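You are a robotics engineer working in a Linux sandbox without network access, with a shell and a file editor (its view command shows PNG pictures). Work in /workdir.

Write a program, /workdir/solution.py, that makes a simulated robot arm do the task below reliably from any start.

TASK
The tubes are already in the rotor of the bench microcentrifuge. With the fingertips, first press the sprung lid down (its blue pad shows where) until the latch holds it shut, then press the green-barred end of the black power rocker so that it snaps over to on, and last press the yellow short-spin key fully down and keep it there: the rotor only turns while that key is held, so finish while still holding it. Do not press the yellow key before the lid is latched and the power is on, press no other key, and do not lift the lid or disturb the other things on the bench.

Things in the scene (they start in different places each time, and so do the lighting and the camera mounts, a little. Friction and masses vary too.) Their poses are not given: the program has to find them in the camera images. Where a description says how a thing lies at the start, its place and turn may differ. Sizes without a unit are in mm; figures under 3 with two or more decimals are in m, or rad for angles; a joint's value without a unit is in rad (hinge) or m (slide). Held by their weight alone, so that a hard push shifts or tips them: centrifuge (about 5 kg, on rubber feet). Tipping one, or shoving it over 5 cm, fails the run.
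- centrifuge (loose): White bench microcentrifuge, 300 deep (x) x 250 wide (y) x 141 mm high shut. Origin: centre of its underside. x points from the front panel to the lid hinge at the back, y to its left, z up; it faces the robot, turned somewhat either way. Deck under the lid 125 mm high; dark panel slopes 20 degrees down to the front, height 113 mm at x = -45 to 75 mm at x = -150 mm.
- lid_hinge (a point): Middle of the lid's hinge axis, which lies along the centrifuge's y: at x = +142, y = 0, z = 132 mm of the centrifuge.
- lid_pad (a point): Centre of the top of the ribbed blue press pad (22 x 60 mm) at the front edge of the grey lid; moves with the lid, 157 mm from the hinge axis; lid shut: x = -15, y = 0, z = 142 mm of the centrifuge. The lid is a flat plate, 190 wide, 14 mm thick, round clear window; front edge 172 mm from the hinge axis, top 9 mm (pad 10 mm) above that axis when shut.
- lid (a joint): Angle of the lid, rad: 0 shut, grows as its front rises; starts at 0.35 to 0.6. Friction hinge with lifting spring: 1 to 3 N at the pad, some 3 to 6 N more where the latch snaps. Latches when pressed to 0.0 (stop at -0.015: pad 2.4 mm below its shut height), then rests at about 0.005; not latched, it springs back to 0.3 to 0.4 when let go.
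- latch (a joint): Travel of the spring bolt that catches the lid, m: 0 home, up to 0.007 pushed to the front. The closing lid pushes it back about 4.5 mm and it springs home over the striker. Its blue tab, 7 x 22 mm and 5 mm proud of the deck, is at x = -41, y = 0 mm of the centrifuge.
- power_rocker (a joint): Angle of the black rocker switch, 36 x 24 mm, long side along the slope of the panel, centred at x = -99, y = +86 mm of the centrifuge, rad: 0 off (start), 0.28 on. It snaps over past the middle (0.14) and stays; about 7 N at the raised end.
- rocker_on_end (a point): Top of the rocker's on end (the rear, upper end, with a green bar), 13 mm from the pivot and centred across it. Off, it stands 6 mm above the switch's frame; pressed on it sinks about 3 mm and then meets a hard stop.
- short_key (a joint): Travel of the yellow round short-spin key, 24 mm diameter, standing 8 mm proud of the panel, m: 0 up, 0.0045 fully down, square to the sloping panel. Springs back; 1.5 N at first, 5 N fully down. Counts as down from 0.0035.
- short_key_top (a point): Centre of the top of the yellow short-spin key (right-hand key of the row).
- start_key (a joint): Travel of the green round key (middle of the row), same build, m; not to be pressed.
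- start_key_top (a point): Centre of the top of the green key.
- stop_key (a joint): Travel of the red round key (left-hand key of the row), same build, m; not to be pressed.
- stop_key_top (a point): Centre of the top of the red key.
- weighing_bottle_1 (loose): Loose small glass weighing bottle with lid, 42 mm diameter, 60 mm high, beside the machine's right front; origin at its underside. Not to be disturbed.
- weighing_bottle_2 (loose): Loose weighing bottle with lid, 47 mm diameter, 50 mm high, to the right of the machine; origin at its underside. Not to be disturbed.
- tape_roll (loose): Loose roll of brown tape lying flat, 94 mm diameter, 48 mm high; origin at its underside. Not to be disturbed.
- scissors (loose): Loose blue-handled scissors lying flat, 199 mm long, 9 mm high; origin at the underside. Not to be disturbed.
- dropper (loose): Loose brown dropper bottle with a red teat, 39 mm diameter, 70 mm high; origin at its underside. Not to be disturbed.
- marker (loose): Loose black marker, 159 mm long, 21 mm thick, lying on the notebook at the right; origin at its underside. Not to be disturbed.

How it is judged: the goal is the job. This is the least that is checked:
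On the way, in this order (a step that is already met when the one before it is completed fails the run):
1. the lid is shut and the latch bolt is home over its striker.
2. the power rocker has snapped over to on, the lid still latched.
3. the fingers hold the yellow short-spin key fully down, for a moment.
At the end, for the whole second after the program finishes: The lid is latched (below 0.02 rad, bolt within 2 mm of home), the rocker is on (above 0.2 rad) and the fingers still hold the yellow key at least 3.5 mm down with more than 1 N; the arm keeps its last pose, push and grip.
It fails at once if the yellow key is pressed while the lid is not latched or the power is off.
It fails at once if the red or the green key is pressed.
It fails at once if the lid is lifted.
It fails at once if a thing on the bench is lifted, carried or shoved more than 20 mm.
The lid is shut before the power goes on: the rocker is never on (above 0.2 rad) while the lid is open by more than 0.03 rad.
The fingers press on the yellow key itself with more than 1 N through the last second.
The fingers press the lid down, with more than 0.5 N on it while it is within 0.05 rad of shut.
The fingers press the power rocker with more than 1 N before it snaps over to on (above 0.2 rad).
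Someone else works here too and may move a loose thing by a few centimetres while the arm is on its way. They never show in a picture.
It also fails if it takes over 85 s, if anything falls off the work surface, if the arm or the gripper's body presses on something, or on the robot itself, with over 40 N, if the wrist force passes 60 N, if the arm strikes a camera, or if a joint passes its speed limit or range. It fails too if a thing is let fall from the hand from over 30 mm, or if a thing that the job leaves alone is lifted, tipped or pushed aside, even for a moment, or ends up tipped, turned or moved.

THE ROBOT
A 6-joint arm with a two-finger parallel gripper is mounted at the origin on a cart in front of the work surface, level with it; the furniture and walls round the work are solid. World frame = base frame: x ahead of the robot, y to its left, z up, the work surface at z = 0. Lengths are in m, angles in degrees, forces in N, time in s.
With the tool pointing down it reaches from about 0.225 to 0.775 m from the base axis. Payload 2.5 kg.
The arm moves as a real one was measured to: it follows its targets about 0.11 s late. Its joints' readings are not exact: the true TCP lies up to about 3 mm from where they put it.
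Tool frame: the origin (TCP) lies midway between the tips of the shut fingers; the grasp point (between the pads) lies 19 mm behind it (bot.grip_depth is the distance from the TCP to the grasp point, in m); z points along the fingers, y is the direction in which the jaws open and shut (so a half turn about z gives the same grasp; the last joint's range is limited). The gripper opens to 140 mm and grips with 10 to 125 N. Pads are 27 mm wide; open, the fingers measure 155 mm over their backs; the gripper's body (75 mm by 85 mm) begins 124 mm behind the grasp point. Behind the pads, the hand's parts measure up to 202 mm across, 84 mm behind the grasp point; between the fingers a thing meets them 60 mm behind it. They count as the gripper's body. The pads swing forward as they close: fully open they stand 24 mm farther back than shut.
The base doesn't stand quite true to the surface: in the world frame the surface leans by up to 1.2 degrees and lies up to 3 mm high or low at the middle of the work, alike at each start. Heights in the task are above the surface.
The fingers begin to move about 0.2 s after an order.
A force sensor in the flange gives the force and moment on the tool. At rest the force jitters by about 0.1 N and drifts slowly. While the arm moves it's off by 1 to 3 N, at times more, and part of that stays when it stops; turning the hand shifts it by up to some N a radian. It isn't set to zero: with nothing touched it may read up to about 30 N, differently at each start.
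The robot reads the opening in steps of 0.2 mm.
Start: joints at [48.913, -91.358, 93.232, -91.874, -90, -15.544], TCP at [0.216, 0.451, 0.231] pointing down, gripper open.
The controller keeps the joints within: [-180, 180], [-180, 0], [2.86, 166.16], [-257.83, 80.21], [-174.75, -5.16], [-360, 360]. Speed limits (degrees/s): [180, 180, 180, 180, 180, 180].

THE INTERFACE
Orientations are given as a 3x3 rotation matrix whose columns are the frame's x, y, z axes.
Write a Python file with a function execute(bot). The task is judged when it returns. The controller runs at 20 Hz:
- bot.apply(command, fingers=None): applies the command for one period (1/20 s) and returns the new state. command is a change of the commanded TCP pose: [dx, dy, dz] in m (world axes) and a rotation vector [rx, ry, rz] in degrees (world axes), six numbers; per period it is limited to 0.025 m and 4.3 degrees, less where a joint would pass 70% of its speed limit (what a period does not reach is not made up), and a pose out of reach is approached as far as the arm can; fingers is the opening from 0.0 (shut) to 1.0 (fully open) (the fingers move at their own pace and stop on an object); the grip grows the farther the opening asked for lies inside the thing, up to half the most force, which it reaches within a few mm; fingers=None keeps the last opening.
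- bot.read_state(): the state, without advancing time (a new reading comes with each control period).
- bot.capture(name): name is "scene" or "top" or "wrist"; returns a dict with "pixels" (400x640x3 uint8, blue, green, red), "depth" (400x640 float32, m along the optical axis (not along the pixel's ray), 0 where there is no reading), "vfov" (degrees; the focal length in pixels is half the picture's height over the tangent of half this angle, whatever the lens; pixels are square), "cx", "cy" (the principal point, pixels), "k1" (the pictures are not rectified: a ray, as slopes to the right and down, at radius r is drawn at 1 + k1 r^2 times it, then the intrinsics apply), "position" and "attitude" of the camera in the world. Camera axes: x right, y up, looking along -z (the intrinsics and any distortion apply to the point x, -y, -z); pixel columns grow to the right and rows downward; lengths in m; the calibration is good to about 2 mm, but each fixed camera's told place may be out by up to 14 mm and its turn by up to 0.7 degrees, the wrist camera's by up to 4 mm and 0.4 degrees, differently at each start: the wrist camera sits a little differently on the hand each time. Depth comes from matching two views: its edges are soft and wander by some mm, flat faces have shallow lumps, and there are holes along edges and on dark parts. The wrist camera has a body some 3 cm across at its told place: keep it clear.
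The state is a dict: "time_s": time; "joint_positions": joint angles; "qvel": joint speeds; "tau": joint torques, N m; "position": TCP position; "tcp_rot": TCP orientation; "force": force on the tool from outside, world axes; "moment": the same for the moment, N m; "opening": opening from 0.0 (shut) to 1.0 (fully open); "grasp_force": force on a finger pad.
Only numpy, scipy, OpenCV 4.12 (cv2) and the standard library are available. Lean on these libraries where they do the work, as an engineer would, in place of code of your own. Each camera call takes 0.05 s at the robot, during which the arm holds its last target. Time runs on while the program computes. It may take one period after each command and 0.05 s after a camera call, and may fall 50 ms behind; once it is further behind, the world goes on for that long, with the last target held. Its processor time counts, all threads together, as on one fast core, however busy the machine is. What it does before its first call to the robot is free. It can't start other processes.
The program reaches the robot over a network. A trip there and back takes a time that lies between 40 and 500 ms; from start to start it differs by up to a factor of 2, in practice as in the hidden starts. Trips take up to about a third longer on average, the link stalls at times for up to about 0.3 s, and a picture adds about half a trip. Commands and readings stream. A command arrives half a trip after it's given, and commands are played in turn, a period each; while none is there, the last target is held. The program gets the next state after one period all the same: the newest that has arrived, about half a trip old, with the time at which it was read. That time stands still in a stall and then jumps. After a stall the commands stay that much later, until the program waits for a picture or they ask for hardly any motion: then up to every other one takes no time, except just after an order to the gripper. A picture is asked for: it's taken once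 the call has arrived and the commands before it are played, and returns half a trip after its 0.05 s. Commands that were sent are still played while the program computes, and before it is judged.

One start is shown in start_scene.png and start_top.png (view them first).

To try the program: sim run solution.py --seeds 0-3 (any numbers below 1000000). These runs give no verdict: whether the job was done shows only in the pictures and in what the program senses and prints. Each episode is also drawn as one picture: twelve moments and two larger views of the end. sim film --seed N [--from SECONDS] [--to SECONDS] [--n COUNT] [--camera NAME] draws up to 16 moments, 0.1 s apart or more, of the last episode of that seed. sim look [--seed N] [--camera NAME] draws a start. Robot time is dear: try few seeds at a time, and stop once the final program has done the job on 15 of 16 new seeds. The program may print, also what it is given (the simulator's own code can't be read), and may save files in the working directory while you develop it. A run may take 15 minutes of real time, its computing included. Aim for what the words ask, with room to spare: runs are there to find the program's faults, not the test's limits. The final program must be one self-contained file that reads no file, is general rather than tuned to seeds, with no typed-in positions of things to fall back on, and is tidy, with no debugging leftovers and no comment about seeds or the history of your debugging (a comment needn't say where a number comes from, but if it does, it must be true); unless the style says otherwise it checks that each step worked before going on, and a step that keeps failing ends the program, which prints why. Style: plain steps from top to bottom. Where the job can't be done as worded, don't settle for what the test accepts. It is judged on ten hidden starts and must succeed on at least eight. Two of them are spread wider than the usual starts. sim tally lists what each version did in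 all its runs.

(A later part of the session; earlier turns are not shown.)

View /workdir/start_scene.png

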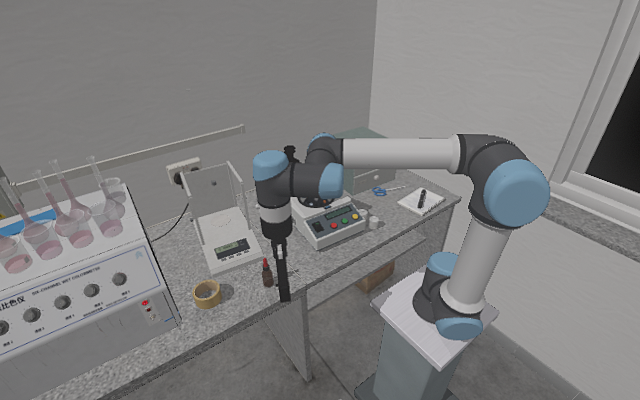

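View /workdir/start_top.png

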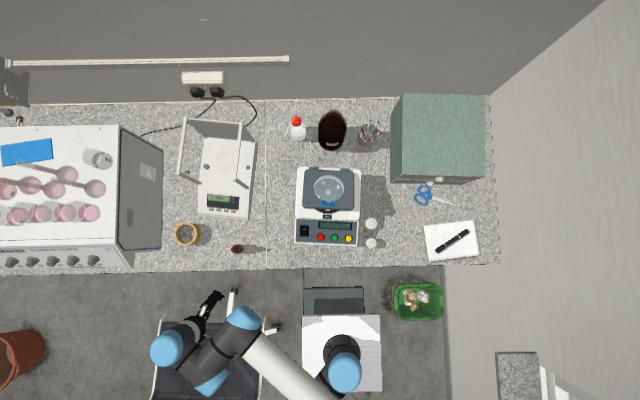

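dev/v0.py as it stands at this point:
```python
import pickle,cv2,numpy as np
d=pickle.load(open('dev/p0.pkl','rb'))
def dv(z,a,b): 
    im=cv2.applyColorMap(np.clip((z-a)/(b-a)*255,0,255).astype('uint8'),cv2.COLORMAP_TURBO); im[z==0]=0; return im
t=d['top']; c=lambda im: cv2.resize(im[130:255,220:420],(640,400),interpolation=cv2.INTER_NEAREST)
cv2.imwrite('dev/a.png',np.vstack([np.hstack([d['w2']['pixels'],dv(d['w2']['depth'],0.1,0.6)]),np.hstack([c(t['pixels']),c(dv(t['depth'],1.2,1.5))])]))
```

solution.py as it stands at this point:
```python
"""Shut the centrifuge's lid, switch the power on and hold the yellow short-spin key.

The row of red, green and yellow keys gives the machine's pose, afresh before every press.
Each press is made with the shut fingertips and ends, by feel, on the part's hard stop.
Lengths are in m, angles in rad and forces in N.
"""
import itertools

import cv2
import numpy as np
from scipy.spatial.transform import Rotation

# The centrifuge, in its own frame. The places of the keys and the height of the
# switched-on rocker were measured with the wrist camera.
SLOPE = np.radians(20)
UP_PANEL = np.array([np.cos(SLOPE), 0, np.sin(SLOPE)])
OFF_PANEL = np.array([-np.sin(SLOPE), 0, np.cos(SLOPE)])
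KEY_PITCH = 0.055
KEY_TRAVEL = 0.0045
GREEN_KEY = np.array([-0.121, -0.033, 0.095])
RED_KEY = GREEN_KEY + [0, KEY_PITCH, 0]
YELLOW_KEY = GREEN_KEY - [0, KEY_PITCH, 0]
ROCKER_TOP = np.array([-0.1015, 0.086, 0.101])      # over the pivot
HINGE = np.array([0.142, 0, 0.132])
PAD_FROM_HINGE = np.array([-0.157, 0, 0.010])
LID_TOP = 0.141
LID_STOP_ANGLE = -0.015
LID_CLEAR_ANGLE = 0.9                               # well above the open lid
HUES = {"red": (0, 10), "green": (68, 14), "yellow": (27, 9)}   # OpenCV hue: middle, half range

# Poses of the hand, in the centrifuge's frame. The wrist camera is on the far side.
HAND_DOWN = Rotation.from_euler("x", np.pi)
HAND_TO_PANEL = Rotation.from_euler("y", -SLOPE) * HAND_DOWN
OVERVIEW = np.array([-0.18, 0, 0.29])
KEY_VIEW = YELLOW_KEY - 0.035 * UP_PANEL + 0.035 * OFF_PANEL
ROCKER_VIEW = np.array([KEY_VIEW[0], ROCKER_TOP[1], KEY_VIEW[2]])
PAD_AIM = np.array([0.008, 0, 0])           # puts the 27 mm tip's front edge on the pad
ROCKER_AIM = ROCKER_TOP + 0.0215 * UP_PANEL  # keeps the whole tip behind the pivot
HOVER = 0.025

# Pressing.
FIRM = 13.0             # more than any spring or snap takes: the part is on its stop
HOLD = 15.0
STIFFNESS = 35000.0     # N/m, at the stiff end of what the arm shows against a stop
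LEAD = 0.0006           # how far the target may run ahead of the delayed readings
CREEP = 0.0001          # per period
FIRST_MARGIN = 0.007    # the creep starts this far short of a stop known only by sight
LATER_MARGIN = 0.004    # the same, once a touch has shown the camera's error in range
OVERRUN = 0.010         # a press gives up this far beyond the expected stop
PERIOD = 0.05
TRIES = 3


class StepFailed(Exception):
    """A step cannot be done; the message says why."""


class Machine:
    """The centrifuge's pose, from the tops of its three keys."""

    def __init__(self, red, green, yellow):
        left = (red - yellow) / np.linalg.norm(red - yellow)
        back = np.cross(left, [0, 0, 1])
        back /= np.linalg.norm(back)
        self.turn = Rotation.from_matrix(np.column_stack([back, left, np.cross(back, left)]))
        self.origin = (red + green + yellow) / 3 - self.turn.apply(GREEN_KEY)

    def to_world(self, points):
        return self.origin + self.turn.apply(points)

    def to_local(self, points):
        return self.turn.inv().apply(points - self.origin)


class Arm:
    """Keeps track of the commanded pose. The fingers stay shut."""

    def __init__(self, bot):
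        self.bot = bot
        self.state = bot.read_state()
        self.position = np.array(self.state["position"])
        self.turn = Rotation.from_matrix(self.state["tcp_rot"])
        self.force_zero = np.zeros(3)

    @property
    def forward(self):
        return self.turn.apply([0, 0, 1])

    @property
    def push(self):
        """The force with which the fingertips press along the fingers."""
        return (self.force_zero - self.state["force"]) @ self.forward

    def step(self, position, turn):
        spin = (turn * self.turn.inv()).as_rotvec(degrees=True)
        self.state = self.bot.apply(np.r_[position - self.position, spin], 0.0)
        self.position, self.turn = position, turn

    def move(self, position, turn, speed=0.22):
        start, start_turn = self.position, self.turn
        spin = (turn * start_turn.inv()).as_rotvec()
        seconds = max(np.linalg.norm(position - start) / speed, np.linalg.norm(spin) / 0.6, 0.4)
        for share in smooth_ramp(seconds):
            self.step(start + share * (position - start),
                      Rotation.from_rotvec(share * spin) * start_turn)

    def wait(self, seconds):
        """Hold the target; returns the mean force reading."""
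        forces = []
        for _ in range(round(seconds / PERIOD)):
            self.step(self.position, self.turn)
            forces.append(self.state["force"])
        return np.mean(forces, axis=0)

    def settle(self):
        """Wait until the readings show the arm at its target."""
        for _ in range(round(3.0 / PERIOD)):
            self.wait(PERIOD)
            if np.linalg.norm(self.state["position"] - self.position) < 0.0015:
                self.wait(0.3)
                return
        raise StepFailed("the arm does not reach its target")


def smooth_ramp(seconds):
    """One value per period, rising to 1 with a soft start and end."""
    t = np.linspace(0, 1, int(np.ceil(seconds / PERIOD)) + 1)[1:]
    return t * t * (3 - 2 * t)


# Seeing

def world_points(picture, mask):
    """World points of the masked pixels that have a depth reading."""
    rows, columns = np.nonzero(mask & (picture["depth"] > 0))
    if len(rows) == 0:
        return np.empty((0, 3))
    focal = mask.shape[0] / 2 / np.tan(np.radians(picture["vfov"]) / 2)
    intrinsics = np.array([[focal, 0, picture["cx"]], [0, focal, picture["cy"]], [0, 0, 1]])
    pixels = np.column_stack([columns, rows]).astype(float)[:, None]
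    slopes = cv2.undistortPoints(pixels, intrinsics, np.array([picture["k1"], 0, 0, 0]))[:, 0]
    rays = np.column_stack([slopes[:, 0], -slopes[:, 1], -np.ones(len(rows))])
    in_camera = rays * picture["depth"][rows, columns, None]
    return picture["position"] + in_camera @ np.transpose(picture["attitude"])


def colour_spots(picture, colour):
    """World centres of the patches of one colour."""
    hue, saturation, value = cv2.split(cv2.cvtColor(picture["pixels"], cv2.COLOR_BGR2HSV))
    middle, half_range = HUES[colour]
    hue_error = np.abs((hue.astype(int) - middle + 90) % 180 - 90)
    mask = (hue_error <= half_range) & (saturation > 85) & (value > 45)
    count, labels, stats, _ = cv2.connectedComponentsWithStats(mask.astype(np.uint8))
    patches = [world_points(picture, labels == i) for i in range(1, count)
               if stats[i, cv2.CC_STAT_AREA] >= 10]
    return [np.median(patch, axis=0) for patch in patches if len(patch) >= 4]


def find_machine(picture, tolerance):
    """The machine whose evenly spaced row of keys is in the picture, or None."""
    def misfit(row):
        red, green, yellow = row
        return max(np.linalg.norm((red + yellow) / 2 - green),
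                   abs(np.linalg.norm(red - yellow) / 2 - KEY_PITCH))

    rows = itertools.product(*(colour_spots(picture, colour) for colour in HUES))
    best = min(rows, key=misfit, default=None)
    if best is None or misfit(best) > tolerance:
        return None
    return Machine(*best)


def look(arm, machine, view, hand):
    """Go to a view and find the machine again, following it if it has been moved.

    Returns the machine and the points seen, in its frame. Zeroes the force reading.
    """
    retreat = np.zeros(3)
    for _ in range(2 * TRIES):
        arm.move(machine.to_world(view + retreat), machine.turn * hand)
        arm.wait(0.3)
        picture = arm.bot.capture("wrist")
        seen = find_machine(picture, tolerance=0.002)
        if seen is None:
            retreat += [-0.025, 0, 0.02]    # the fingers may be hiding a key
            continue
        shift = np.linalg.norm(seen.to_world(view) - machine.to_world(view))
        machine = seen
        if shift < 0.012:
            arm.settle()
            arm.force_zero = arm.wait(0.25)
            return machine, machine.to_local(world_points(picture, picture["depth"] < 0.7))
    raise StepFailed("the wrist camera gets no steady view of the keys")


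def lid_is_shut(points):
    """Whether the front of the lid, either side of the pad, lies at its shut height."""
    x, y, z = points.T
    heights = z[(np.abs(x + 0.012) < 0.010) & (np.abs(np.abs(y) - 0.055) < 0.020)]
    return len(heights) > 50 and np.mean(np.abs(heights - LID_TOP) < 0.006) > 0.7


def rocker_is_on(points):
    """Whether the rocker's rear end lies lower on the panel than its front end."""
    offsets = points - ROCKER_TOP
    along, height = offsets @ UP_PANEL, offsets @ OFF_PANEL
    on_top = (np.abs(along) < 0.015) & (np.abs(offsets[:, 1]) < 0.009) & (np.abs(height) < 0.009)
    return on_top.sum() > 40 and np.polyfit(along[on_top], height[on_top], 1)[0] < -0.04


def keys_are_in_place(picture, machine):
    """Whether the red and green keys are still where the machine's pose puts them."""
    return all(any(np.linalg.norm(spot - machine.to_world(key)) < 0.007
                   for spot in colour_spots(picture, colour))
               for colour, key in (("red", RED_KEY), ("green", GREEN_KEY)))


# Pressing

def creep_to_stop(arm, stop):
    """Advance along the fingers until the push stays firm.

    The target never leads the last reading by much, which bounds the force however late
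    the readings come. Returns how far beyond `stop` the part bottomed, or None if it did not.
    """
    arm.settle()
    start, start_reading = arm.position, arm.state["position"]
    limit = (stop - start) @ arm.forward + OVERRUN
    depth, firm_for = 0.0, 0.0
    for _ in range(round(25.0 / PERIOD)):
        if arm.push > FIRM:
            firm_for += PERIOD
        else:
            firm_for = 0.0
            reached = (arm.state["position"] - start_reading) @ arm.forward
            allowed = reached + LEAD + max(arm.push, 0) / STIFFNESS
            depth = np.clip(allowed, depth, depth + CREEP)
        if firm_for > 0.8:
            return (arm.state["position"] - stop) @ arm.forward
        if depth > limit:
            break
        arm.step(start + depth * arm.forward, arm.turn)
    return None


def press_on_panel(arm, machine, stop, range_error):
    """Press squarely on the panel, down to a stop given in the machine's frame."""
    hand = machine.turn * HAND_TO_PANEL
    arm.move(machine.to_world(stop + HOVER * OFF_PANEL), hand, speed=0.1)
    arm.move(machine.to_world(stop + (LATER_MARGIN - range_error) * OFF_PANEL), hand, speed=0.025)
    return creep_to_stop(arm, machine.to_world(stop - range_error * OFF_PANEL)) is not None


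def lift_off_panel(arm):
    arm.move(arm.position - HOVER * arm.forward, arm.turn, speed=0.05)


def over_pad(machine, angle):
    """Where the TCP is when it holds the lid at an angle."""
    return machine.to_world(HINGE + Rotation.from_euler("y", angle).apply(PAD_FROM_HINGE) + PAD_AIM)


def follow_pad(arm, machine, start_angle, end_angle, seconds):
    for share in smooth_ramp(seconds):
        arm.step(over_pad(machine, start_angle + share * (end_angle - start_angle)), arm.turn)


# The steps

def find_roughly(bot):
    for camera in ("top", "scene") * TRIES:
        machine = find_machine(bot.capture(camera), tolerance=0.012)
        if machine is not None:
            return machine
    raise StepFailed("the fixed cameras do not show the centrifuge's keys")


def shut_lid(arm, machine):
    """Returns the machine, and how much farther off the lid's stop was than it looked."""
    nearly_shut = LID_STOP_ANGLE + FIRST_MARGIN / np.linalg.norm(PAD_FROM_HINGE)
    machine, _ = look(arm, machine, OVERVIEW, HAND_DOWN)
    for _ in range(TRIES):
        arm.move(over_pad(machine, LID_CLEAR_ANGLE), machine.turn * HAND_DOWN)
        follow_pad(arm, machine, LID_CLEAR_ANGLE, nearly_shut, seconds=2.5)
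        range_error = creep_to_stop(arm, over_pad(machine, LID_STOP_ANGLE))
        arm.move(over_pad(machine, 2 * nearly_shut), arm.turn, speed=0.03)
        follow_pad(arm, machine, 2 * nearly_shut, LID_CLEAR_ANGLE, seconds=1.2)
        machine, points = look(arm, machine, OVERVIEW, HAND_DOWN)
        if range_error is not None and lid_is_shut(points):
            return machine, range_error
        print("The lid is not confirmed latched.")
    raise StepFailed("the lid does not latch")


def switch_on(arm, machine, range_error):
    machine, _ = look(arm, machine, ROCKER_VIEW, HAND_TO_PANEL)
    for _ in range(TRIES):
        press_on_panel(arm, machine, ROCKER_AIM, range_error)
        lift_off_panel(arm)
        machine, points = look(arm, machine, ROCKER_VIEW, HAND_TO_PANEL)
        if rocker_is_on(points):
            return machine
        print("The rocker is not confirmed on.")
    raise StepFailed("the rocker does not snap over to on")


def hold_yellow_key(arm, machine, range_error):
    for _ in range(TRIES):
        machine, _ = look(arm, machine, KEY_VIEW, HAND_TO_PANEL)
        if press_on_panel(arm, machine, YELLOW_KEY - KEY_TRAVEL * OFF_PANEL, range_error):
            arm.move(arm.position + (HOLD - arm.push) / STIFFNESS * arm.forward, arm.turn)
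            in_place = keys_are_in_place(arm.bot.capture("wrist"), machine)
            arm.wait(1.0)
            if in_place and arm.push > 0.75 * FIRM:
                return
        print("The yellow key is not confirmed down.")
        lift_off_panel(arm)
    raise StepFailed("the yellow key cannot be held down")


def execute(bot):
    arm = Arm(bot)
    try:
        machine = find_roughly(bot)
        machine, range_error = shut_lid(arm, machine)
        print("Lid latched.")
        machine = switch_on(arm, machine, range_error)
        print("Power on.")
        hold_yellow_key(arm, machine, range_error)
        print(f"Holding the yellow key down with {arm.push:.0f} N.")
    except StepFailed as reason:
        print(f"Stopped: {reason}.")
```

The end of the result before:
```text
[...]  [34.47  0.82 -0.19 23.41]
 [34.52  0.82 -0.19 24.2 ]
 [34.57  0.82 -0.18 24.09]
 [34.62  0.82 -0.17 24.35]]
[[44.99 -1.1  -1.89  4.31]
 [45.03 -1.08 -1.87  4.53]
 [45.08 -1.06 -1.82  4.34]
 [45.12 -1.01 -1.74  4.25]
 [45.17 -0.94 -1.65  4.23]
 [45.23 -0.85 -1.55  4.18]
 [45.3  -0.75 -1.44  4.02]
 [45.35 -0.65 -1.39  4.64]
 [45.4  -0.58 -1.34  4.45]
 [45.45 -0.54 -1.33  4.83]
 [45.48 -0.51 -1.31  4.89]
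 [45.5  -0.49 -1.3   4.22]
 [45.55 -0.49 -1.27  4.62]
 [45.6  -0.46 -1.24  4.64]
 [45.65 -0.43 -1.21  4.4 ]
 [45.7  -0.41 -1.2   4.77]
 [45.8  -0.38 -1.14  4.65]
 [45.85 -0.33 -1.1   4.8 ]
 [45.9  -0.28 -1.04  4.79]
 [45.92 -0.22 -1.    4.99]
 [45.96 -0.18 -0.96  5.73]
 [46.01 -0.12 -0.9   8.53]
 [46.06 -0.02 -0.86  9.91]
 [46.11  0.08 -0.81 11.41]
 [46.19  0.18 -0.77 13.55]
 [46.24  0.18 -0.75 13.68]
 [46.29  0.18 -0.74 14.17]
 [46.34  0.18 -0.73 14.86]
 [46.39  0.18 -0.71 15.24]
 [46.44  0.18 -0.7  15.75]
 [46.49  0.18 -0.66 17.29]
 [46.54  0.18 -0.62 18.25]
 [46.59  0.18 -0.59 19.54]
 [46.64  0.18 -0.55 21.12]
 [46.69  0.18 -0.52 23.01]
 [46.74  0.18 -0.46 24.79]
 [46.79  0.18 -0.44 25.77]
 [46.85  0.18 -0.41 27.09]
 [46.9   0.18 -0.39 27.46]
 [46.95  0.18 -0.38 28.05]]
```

```bash
cd /workdir; python3 - <<'E'
s=open('solution.py').read()
def rep(a,b):
    global s
    assert s.count(a)==1,a
    s=s.replace(a,b)
rep('FIRM = 13.0 ','FIRM = 12.0 ')
rep('LEAD = 0.0006','LEAD = 0.0005')
rep('''def follow_pad(arm, machine, start_angle, end_angle, seconds):
    for share in smooth_ramp(seconds):
        arm.step(over_pad(machine, start_angle + share * (end_angle - start_angle)), arm.turn)
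''','''def press_lid(arm, machine):
    """Follow the pad's arc down from above the open lid, then creep on to the lid's stop."""
    nearly_shut = LID_STOP_ANGLE + FIRST_MARGIN / np.linalg.norm(PAD_FROM_HINGE)
    arm.move(over_pad(machine, LID_CLEAR_ANGLE), machine.turn * HAND_DOWN)
    for share in smooth_ramp(2.5):
        angle = LID_CLEAR_ANGLE + share * (nearly_shut - LID_CLEAR_ANGLE)
        arm.step(over_pad(machine, angle), arm.turn)
    return creep_to_stop(arm, over_pad(machine, LID_STOP_ANGLE))
''')
a=s.index('    nearly_shut = LID_STOP_ANGLE + FIRST_MARGIN / np.linalg.norm(PAD_FROM_HINGE)\n    machine, _'); b=s.index('        print("The lid is not confirmed')
s=s[:a]+'''    machine, _ = look(arm, machine, OVERVIEW, HAND_DOWN)
    for _ in range(TRIES):
        aimed_at = over_pad(machine, 0.0)
        range_error = press_lid(arm, machine)
        lift(arm, 0.13, speed=0.1)
        machine, points = look(arm, machine, OVERVIEW, HAND_DOWN)
        if range_error is not None and lid_is_shut(points):
            if np.linalg.norm(over_pad(machine, 0.0) - aimed_at) > 0.01:
                # The machine was moved, so the touch was off the pad: keep the full margin.
                range_error = min(range_error, LATER_MARGIN - FIRST_MARGIN)
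            return machine, range_error
'''+s[b:]
rep('''def lift_off_panel(arm):
    arm.move(arm.position - HOVER * arm.forward, arm.turn, speed=0.05)
''','''def lift(arm, distance, speed=0.05):
    arm.move(arm.position - distance * arm.forward, arm.turn, speed)
''')
s=s.replace('lift_off_panel(arm)','lift(arm, HOVER)')
open('solution.py','w').write(s)
E
cat > dev/off.py <<'E'
import sys,pickle,glob,numpy as np,time
sys.path.insert(0,'.'); import solution as S
bad=n=0;worst=0
for f in sorted(glob.glob('dev/log_*')):
  for i,p in enumerate(pickle.load(open(f,'rb'))['pics']):
    tol=.012 if i==0 else .002; ref=S.find_machine(p,tol)
    if ref is None: continue
    for g in [(.45,)*3,(.7,)*3,(1.5,)*3,(.8,1,1.2),(1.2,1,.8),(1,1.12,1)]:
        q=dict(p,pixels=np.clip(p['pixels']*np.array(g),0,255).astype('uint8')); t=time.time(); m=S.find_machine(q,tol); worst=max(worst,time.time()-t); n+=1
        e=None if m is None else np.linalg.norm(m.origin-ref.origin)
        if e is None or e>(.015 if i==0 else .003): print(f,i,g,e); bad+=1
print(bad,n,worst)
d=pickle.load(open('dev/p0.pkl','rb'))
for k in('top','scene'):
    m=S.find_machine(d[k],.012); print(k,m and m.origin)
E
python3 dev/off.py
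cat > dev/fault.py <<'E'

_fr,_pl=find_roughly,press_lid
_n=[0]
def find_roughly(bot):
    m=_fr(bot); m.origin=m.origin+[.045,.03,0]; return m
def press_lid(arm,m):
    import copy
    _n[0]+=1
    if _n[0]==1: m=copy.copy(m); m.origin=m.to_world(np.array([-.045,0,0]))
    return _pl(arm,m)
E
cat solution.py dev/tail.py dev/fault.py > dev/faulty.py; sim run dev/faulty.py --seeds 8
```

```text
dev/log_17992145851.pkl 1 (1.2, 1, 0.8) None
dev/log_17992145851.pkl 2 (1.2, 1, 0.8) None
dev/log_17992145851.pkl 3 (1.2, 1, 0.8) None
dev/log_17992145851.pkl 4 (1.2, 1, 0.8) None
dev/log_17992145851.pkl 5 (1.2, 1, 0.8) None
dev/log_17992145851.pkl 6 (1.2, 1, 0.8) None
dev/log_17992145896.pkl 1 (1.2, 1, 0.8) None
dev/log_17992145896.pkl 2 (1.2, 1, 0.8) None
dev/log_17992145896.pkl 3 (1.2, 1, 0.8) None
dev/log_17992145896.pkl 4 (1.2, 1, 0.8) None
dev/log_17992145896.pkl 5 (1.2, 1, 0.8) None
dev/log_17992145896.pkl 6 (1.2, 1, 0.8) None
dev/log_17992145921.pkl 1 (1.2, 1, 0.8) None
dev/log_17992145921.pkl 2 (1.2, 1, 0.8) None
dev/log_17992145921.pkl 3 (1.2, 1, 0.8) None
dev/log_17992145921.pkl 4 (1.2, 1, 0.8) None
dev/log_17992145921.pkl 5 (1.2, 1, 0.8) None
dev/log_17992145921.pkl 6 (1.2, 1, 0.8) None
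dev/log_17992145942.pkl 0 (1.2, 1, 0.8) None
dev/log_17992145942.pkl 1 (1.2, 1, 0.8) None
dev/log_17992145942.pkl 2 (1.2, 1, 0.8) None
dev/log_17992145942.pkl 3 (1.2, 1, 0.8) None
dev/log_17992145942.pkl 4 (1.2, 1, 0.8) None
dev/log_17992145942.pkl 5 (1.2, 1, 0.8) None
24 162 0.0485382080078125
top [ 0.58526661  0.09813171 -0.00414038]
scene [ 0.60410723  0.07979257 -0.01111832]
seed 8: ran (72.9 s)
  peaks (forces smoothed over 0.04 s; joint_speed as a share of its limit): {'wrist_N': 29.32, 'joint_speed': 0.38}
  printed:
      t=0.5 see (array([446.2,  -2.3,  99.1]), np.float64(15.7))
      t=3.6 see (array([447.6,   3.8,  97.4]), np.float64(16.3))
      t=5.0 see (array([447. ,   3.3,  97.1]), np.float64(16.3))
      creep 20.7 s, err None peak 0.6 before stop [0.2, 0.2, 0.3]
      t=32.6 see (array([447. ,   3.2,  97.1]), np.float64(16.2))
    The lid is not confirmed latched.
      creep 9.7 s, err 3.2 peak 17.6 before stop [2.0, 3.3, 3.4]
      t=49.5 see (array([446.9,   3.3,  97. ]), np.float64(16.2))
    Lid latched.
      t=52.0 see (array([445.8,   4.5,  97. ]), np.float64(16.3))
      creep 4.3 s, err -1.1 peak 27.7 before stop [3.9, 2.5, 0.7]
      t=60.5 see (array([445.8,   4.5,  97.1]), np.float64(16.2))
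      rocker n 757 slope -0.170
    Power on.
      t=62.9 see (array([445.5,   2. ,  96. ]), np.float64(15.9))
      creep 4.3 s, err -1.4 peak 24.5 before stop [2.6, 3.3, 4.4]
    Holding the yellow key down with 19 N.
seed 8 drawn, picture: /workdir/pics/film_9_8.png
1 run
```

```bash
cd /workdir; python3 - <<'E'
s=open('solution.py').read()
a='''    hue, saturation, value = cv2.split(cv2.cvtColor(picture["pixels"], cv2.COLOR_BGR2HSV))
'''
b='''    tint = np.array(cv2.mean(picture["pixels"])[:3])    # the room is grey on the whole
    balanced = cv2.transform(picture["pixels"], np.diag(tint.mean() / tint))
    hue, saturation, value = cv2.split(cv2.cvtColor(balanced, cv2.COLOR_BGR2HSV))
'''
assert a in s; open('solution.py','w').write(s.replace(a,b))
E
python3 dev/off.py && sim run solution.py --seeds 100-105
```

```text
0 210 0.0199129581451416
top [ 0.58526661  0.09813171 -0.00414038]
scene [ 0.60410723  0.07979257 -0.01111832]
seed 100: ran (49.19 s)
  peaks (forces smoothed over 0.04 s; joint_speed as a share of its limit): {'wrist_N': 31.75, 'joint_speed': 0.42}
  printed:
    Lid latched.
    Power on.
    Holding the yellow key down with 19 N.
seed 101: ran (48.28 s)
  peaks (forces smoothed over 0.04 s; joint_speed as a share of its limit): {'wrist_N': 29.08, 'joint_speed': 0.39}
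  printed:
    Lid latched.
    Power on.
    Holding the yellow key down with 18 N.
seed 102: ran (48.55 s)
  peaks (forces smoothed over 0.04 s; joint_speed as a share of its limit): {'wrist_N': 29.36, 'joint_speed': 0.45}
  printed:
    Lid latched.
    Power on.
    Holding the yellow key down with 19 N.
seed 103: ran (44.76 s)
  peaks (forces smoothed over 0.04 s; joint_speed as a share of its limit): {'wrist_N': 31.5, 'joint_speed': 0.38}
  printed:
    Lid latched.
    Power on.
    Holding the yellow key down with 18 N.
seed 104: ran (47.81 s)
  peaks (forces smoothed over 0.04 s; joint_speed as a share of its limit): {'wrist_N': 27.91, 'joint_speed': 0.48}
  printed:
    Lid latched.
    Power on.
    Holding the yellow key down with 19 N.
seed 105: ran (49.66 s)
  peaks (forces smoothed over 0.04 s; joint_speed as a share of its limit): {'wrist_N': 27.89, 'joint_speed': 0.44}
  printed:
    Lid latched.
    Power on.
    Holding the yellow key down with 19 N.
seed 100 drawn, picture: /workdir/pics/film_15_100.png
seed 101 drawn, picture: /workdir/pics/film_15_101.png
seed 102 drawn, picture: /workdir/pics/film_15_102.png
seed 103 drawn, picture: /workdir/pics/film_15_103.png
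seed 104 drawn, picture: /workdir/pics/film_15_104.png
seed 105 drawn, picture: /workdir/pics/film_15_105.png
6 run
```

```bash
cd /workdir; sim run solution.py --seeds 106-115; python3 - <<'E'
import cv2,glob,numpy as np
for k,r in enumerate((range(100,108),range(108,116))):
    ims=[cv2.resize(cv2.imread(glob.glob(f'pics/film_*_{s}.png')[0])[675:],None,fx=.8,fy=.8,interpolation=cv2.INTER_AREA) for s in r]
    cv2.imwrite(f'dev/end{k}.png',np.vstack([np.hstack(ims[i:i+2]) for i in range(0,8,2)]))
E
sim tally
```

View /workdir/dev/end0.png

View /workdir/dev/end1.png

```text
seed 106: ran (49.85 s)
  peaks (forces smoothed over 0.04 s; joint_speed as a share of its limit): {'wrist_N': 32.21, 'joint_speed': 0.39}
  printed:
    Lid latched.
    Power on.
    Holding the yellow key down with 21 N.
seed 107: ran (52.32 s)
  peaks (forces smoothed over 0.04 s; joint_speed as a share of its limit): {'wrist_N': 28.39, 'joint_speed': 0.38}
  printed:
    Lid latched.
    Power on.
    Holding the yellow key down with 19 N.
seed 108: ran (43.43 s)
  peaks (forces smoothed over 0.04 s; joint_speed as a share of its limit): {'wrist_N': 31.82, 'joint_speed': 0.39}
  printed:
    Lid latched.
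    Power on.
    Holding the yellow key down with 19 N.
seed 109: ran (48.44 s)
  peaks (forces smoothed over 0.04 s; joint_speed as a share of its limit): {'wrist_N': 29.31, 'joint_speed': 0.4}
  printed:
    Lid latched.
    Power on.
    Holding the yellow key down with 18 N.
seed 110: ran (47.18 s)
  peaks (forces smoothed over 0.04 s; joint_speed as a share of its limit): {'wrist_N': 34.47, 'joint_speed': 0.39}
  printed:
    Lid latched.
    Power on.
    Holding the yellow key down with 18 N.
seed 111: ran (44.41 s)
  peaks (forces smoothed over 0.04 s; joint_speed as a share of its limit): {'wrist_N': 29.46, 'joint_speed': 0.47}
  printed:
    Lid latched.
    Power on.
    Holding the yellow key down with 19 N.
seed 112: ran (46.75 s)
  peaks (forces smoothed over 0.04 s; joint_speed as a share of its limit): {'wrist_N': 31.58, 'joint_speed': 0.38}
  printed:
    Lid latched.
    Power on.
    Holding the yellow key down with 18 N.
seed 113: ran (50.17 s)
  peaks (forces smoothed over 0.04 s; joint_speed as a share of its limit): {'wrist_N': 29.45, 'joint_speed': 0.41}
  printed:
    Lid latched.
    Power on.
    Holding the yellow key down with 19 N.
seed 114: ran (42.03 s)
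  peaks (forces smoothed over 0.04 s; joint_speed as a share of its limit): {'wrist_N': 25.14, 'joint_speed': 0.41}
  printed:
    Lid latched.
    Power on.
    Holding the yellow key down with 19 N.
seed 115: ran (39.84 s)
  peaks (forces smoothed over 0.04 s; joint_speed as a share of its limit): {'wrist_N': 27.42, 'joint_speed': 0.46}
  printed:
    Lid latched.
    Power on.
    Holding the yellow key down with 18 N.
seed 106 drawn, picture: /workdir/pics/film_25_106.png
seed 107 drawn, picture: /workdir/pics/film_25_107.png
seed 108 drawn, picture: /workdir/pics/film_25_108.png
seed 109 drawn, picture: /workdir/pics/film_25_109.png
seed 110 drawn, picture: /workdir/pics/film_25_110.png
seed 111 drawn, picture: /workdir/pics/film_25_111.png
seed 112 drawn, picture: /workdir/pics/film_25_112.png
seed 113 drawn, picture: /workdir/pics/film_25_113.png
seed 114 drawn, picture: /workdir/pics/film_25_114.png
seed 115 drawn, picture: /workdir/pics/film_25_115.png
10 run
version 1, dev/probe0.py: 1 runs, on seeds 1; peak wrist force 1 N, highest fall 0 mm, largest shift of a thing to be left alone 0 mm
version 2, dev/probe1.py: 2 runs, on seeds 1-2; peak wrist force 3 N, highest fall 0 mm, largest shift of a thing to be left alone 0 mm
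version 3, dev/probe2.py: 1 runs, on seeds 3; peak wrist force 27 N, highest fall 0 mm, largest shift of a thing to be left alone 0 mm
version 4, dev/logged.py: 4 runs, on seeds 4-7; peak wrist force 34 N, highest fall 0 mm, largest shift of a thing to be left alone 0 mm
version 5, dev/faulty.py: 1 runs, on seeds 8; peak wrist force 29 N, highest fall 0 mm, largest shift of a thing to be left alone 0 mm
version 6, solution.py as it stands: 16 runs, on seeds 100-115; peak wrist force 34 N, highest fall 0 mm, largest shift of a thing to be left alone 0 mm
```

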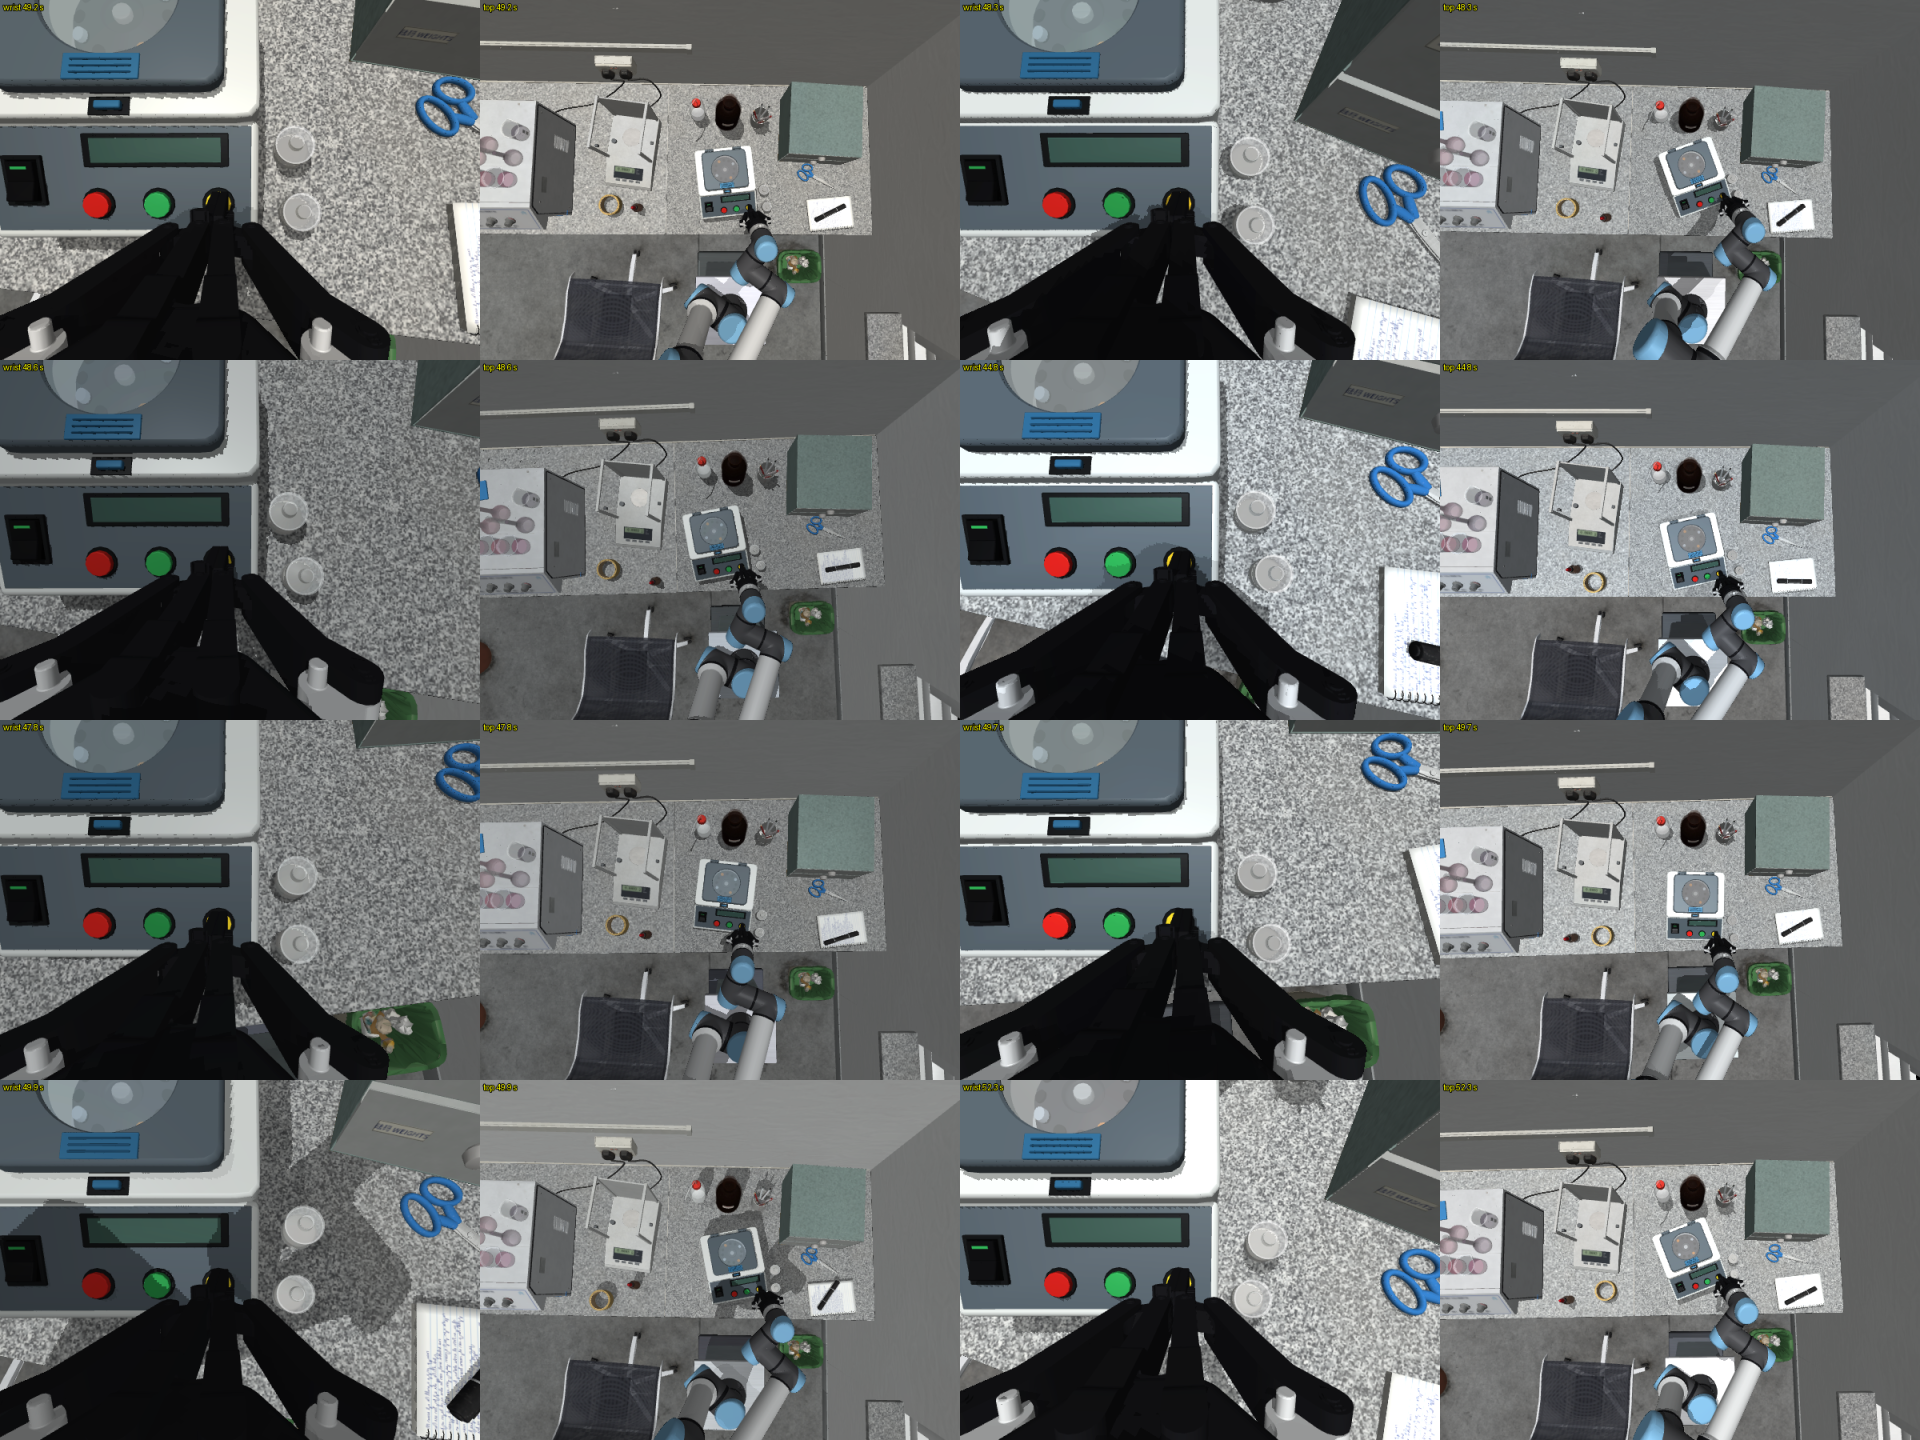

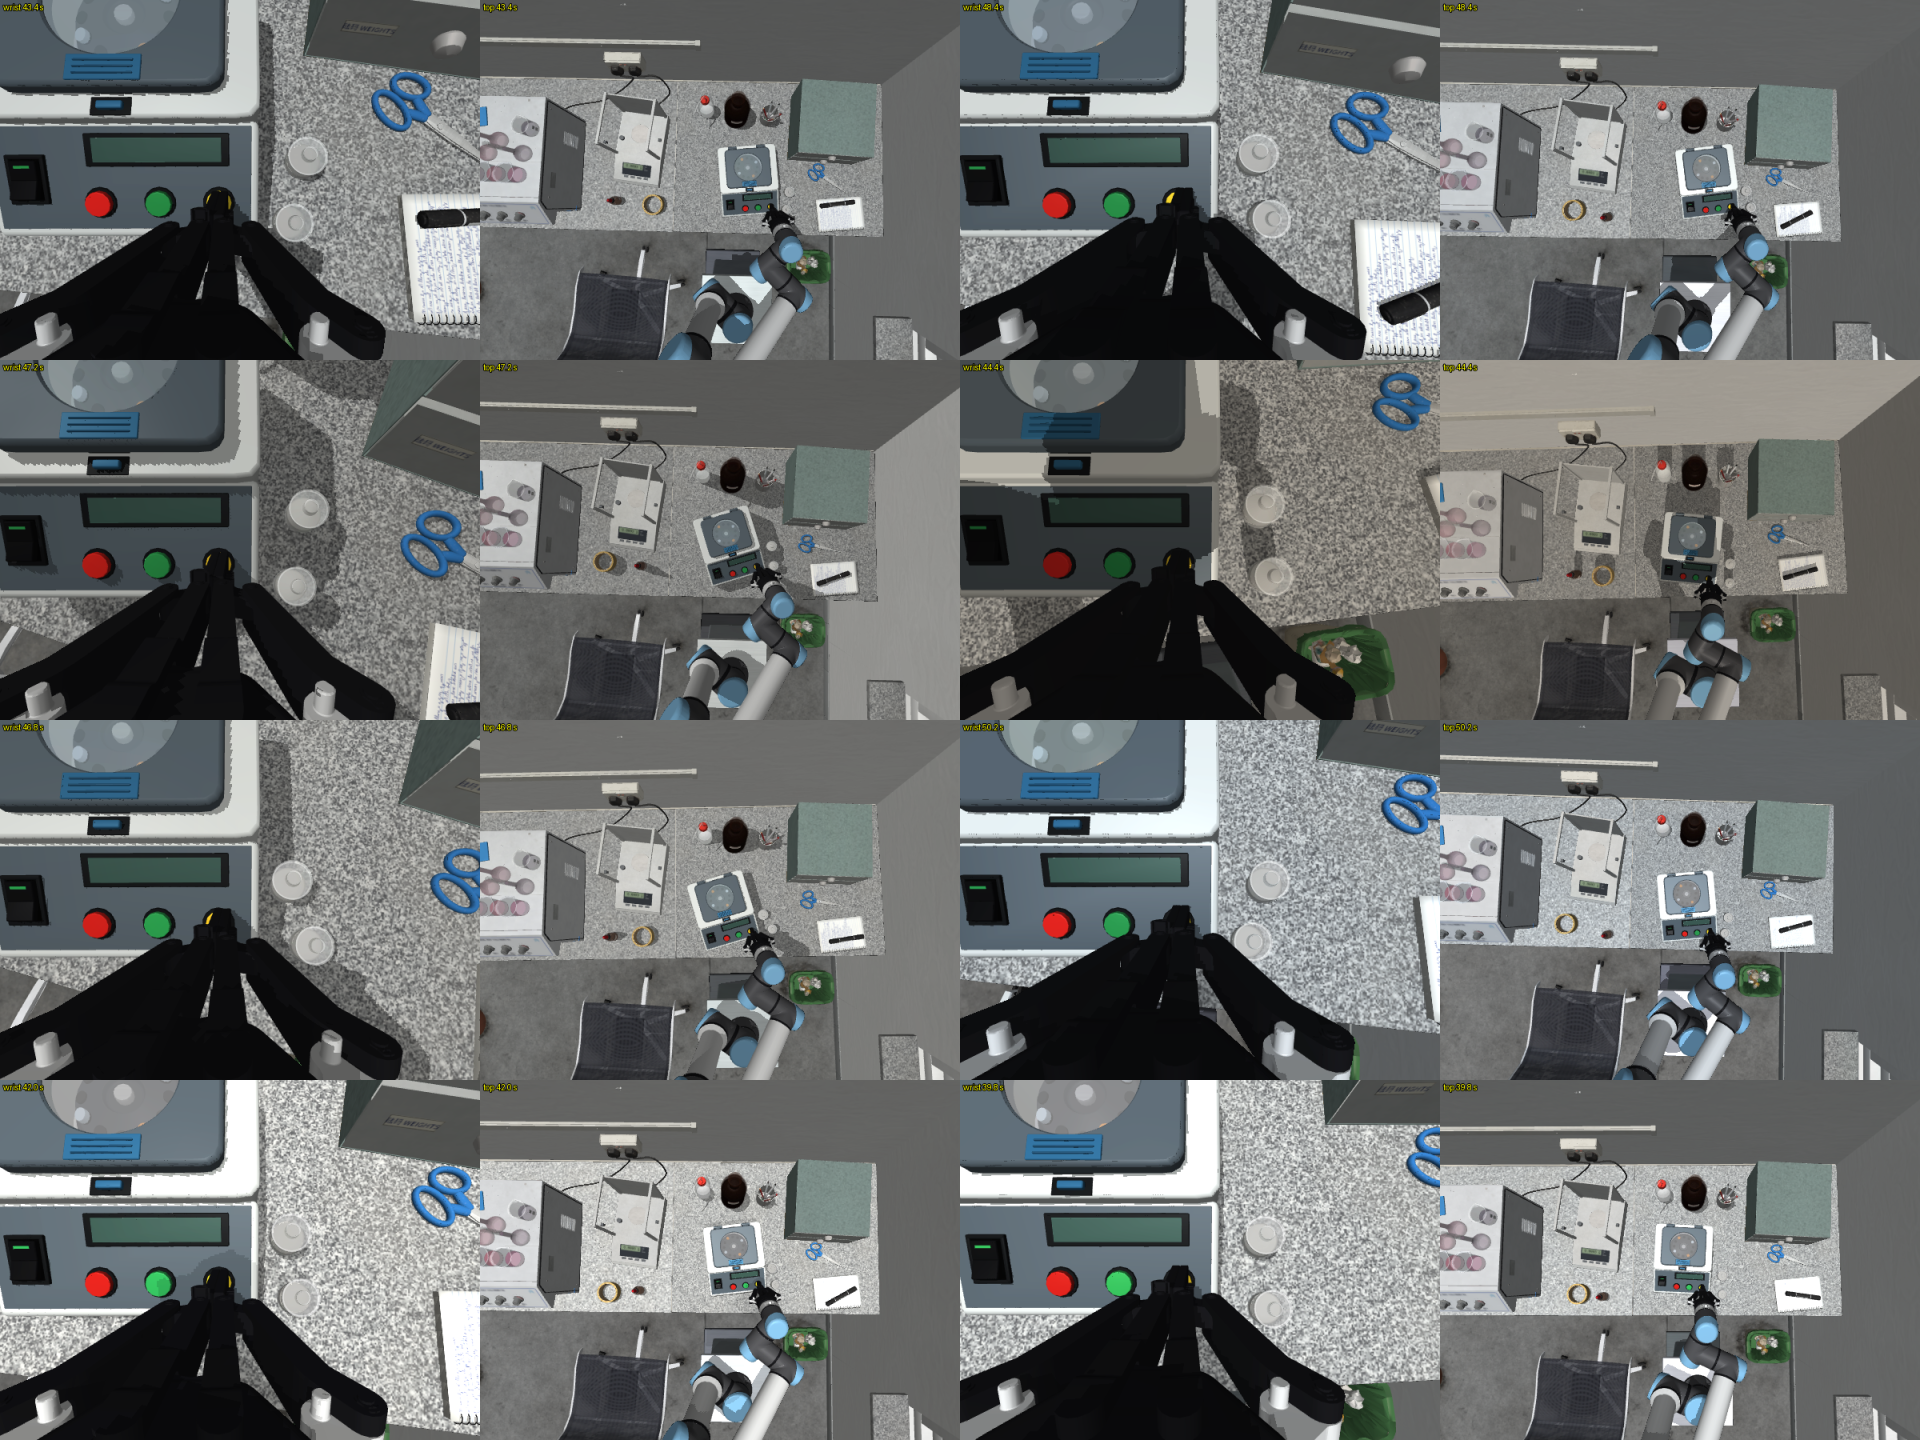

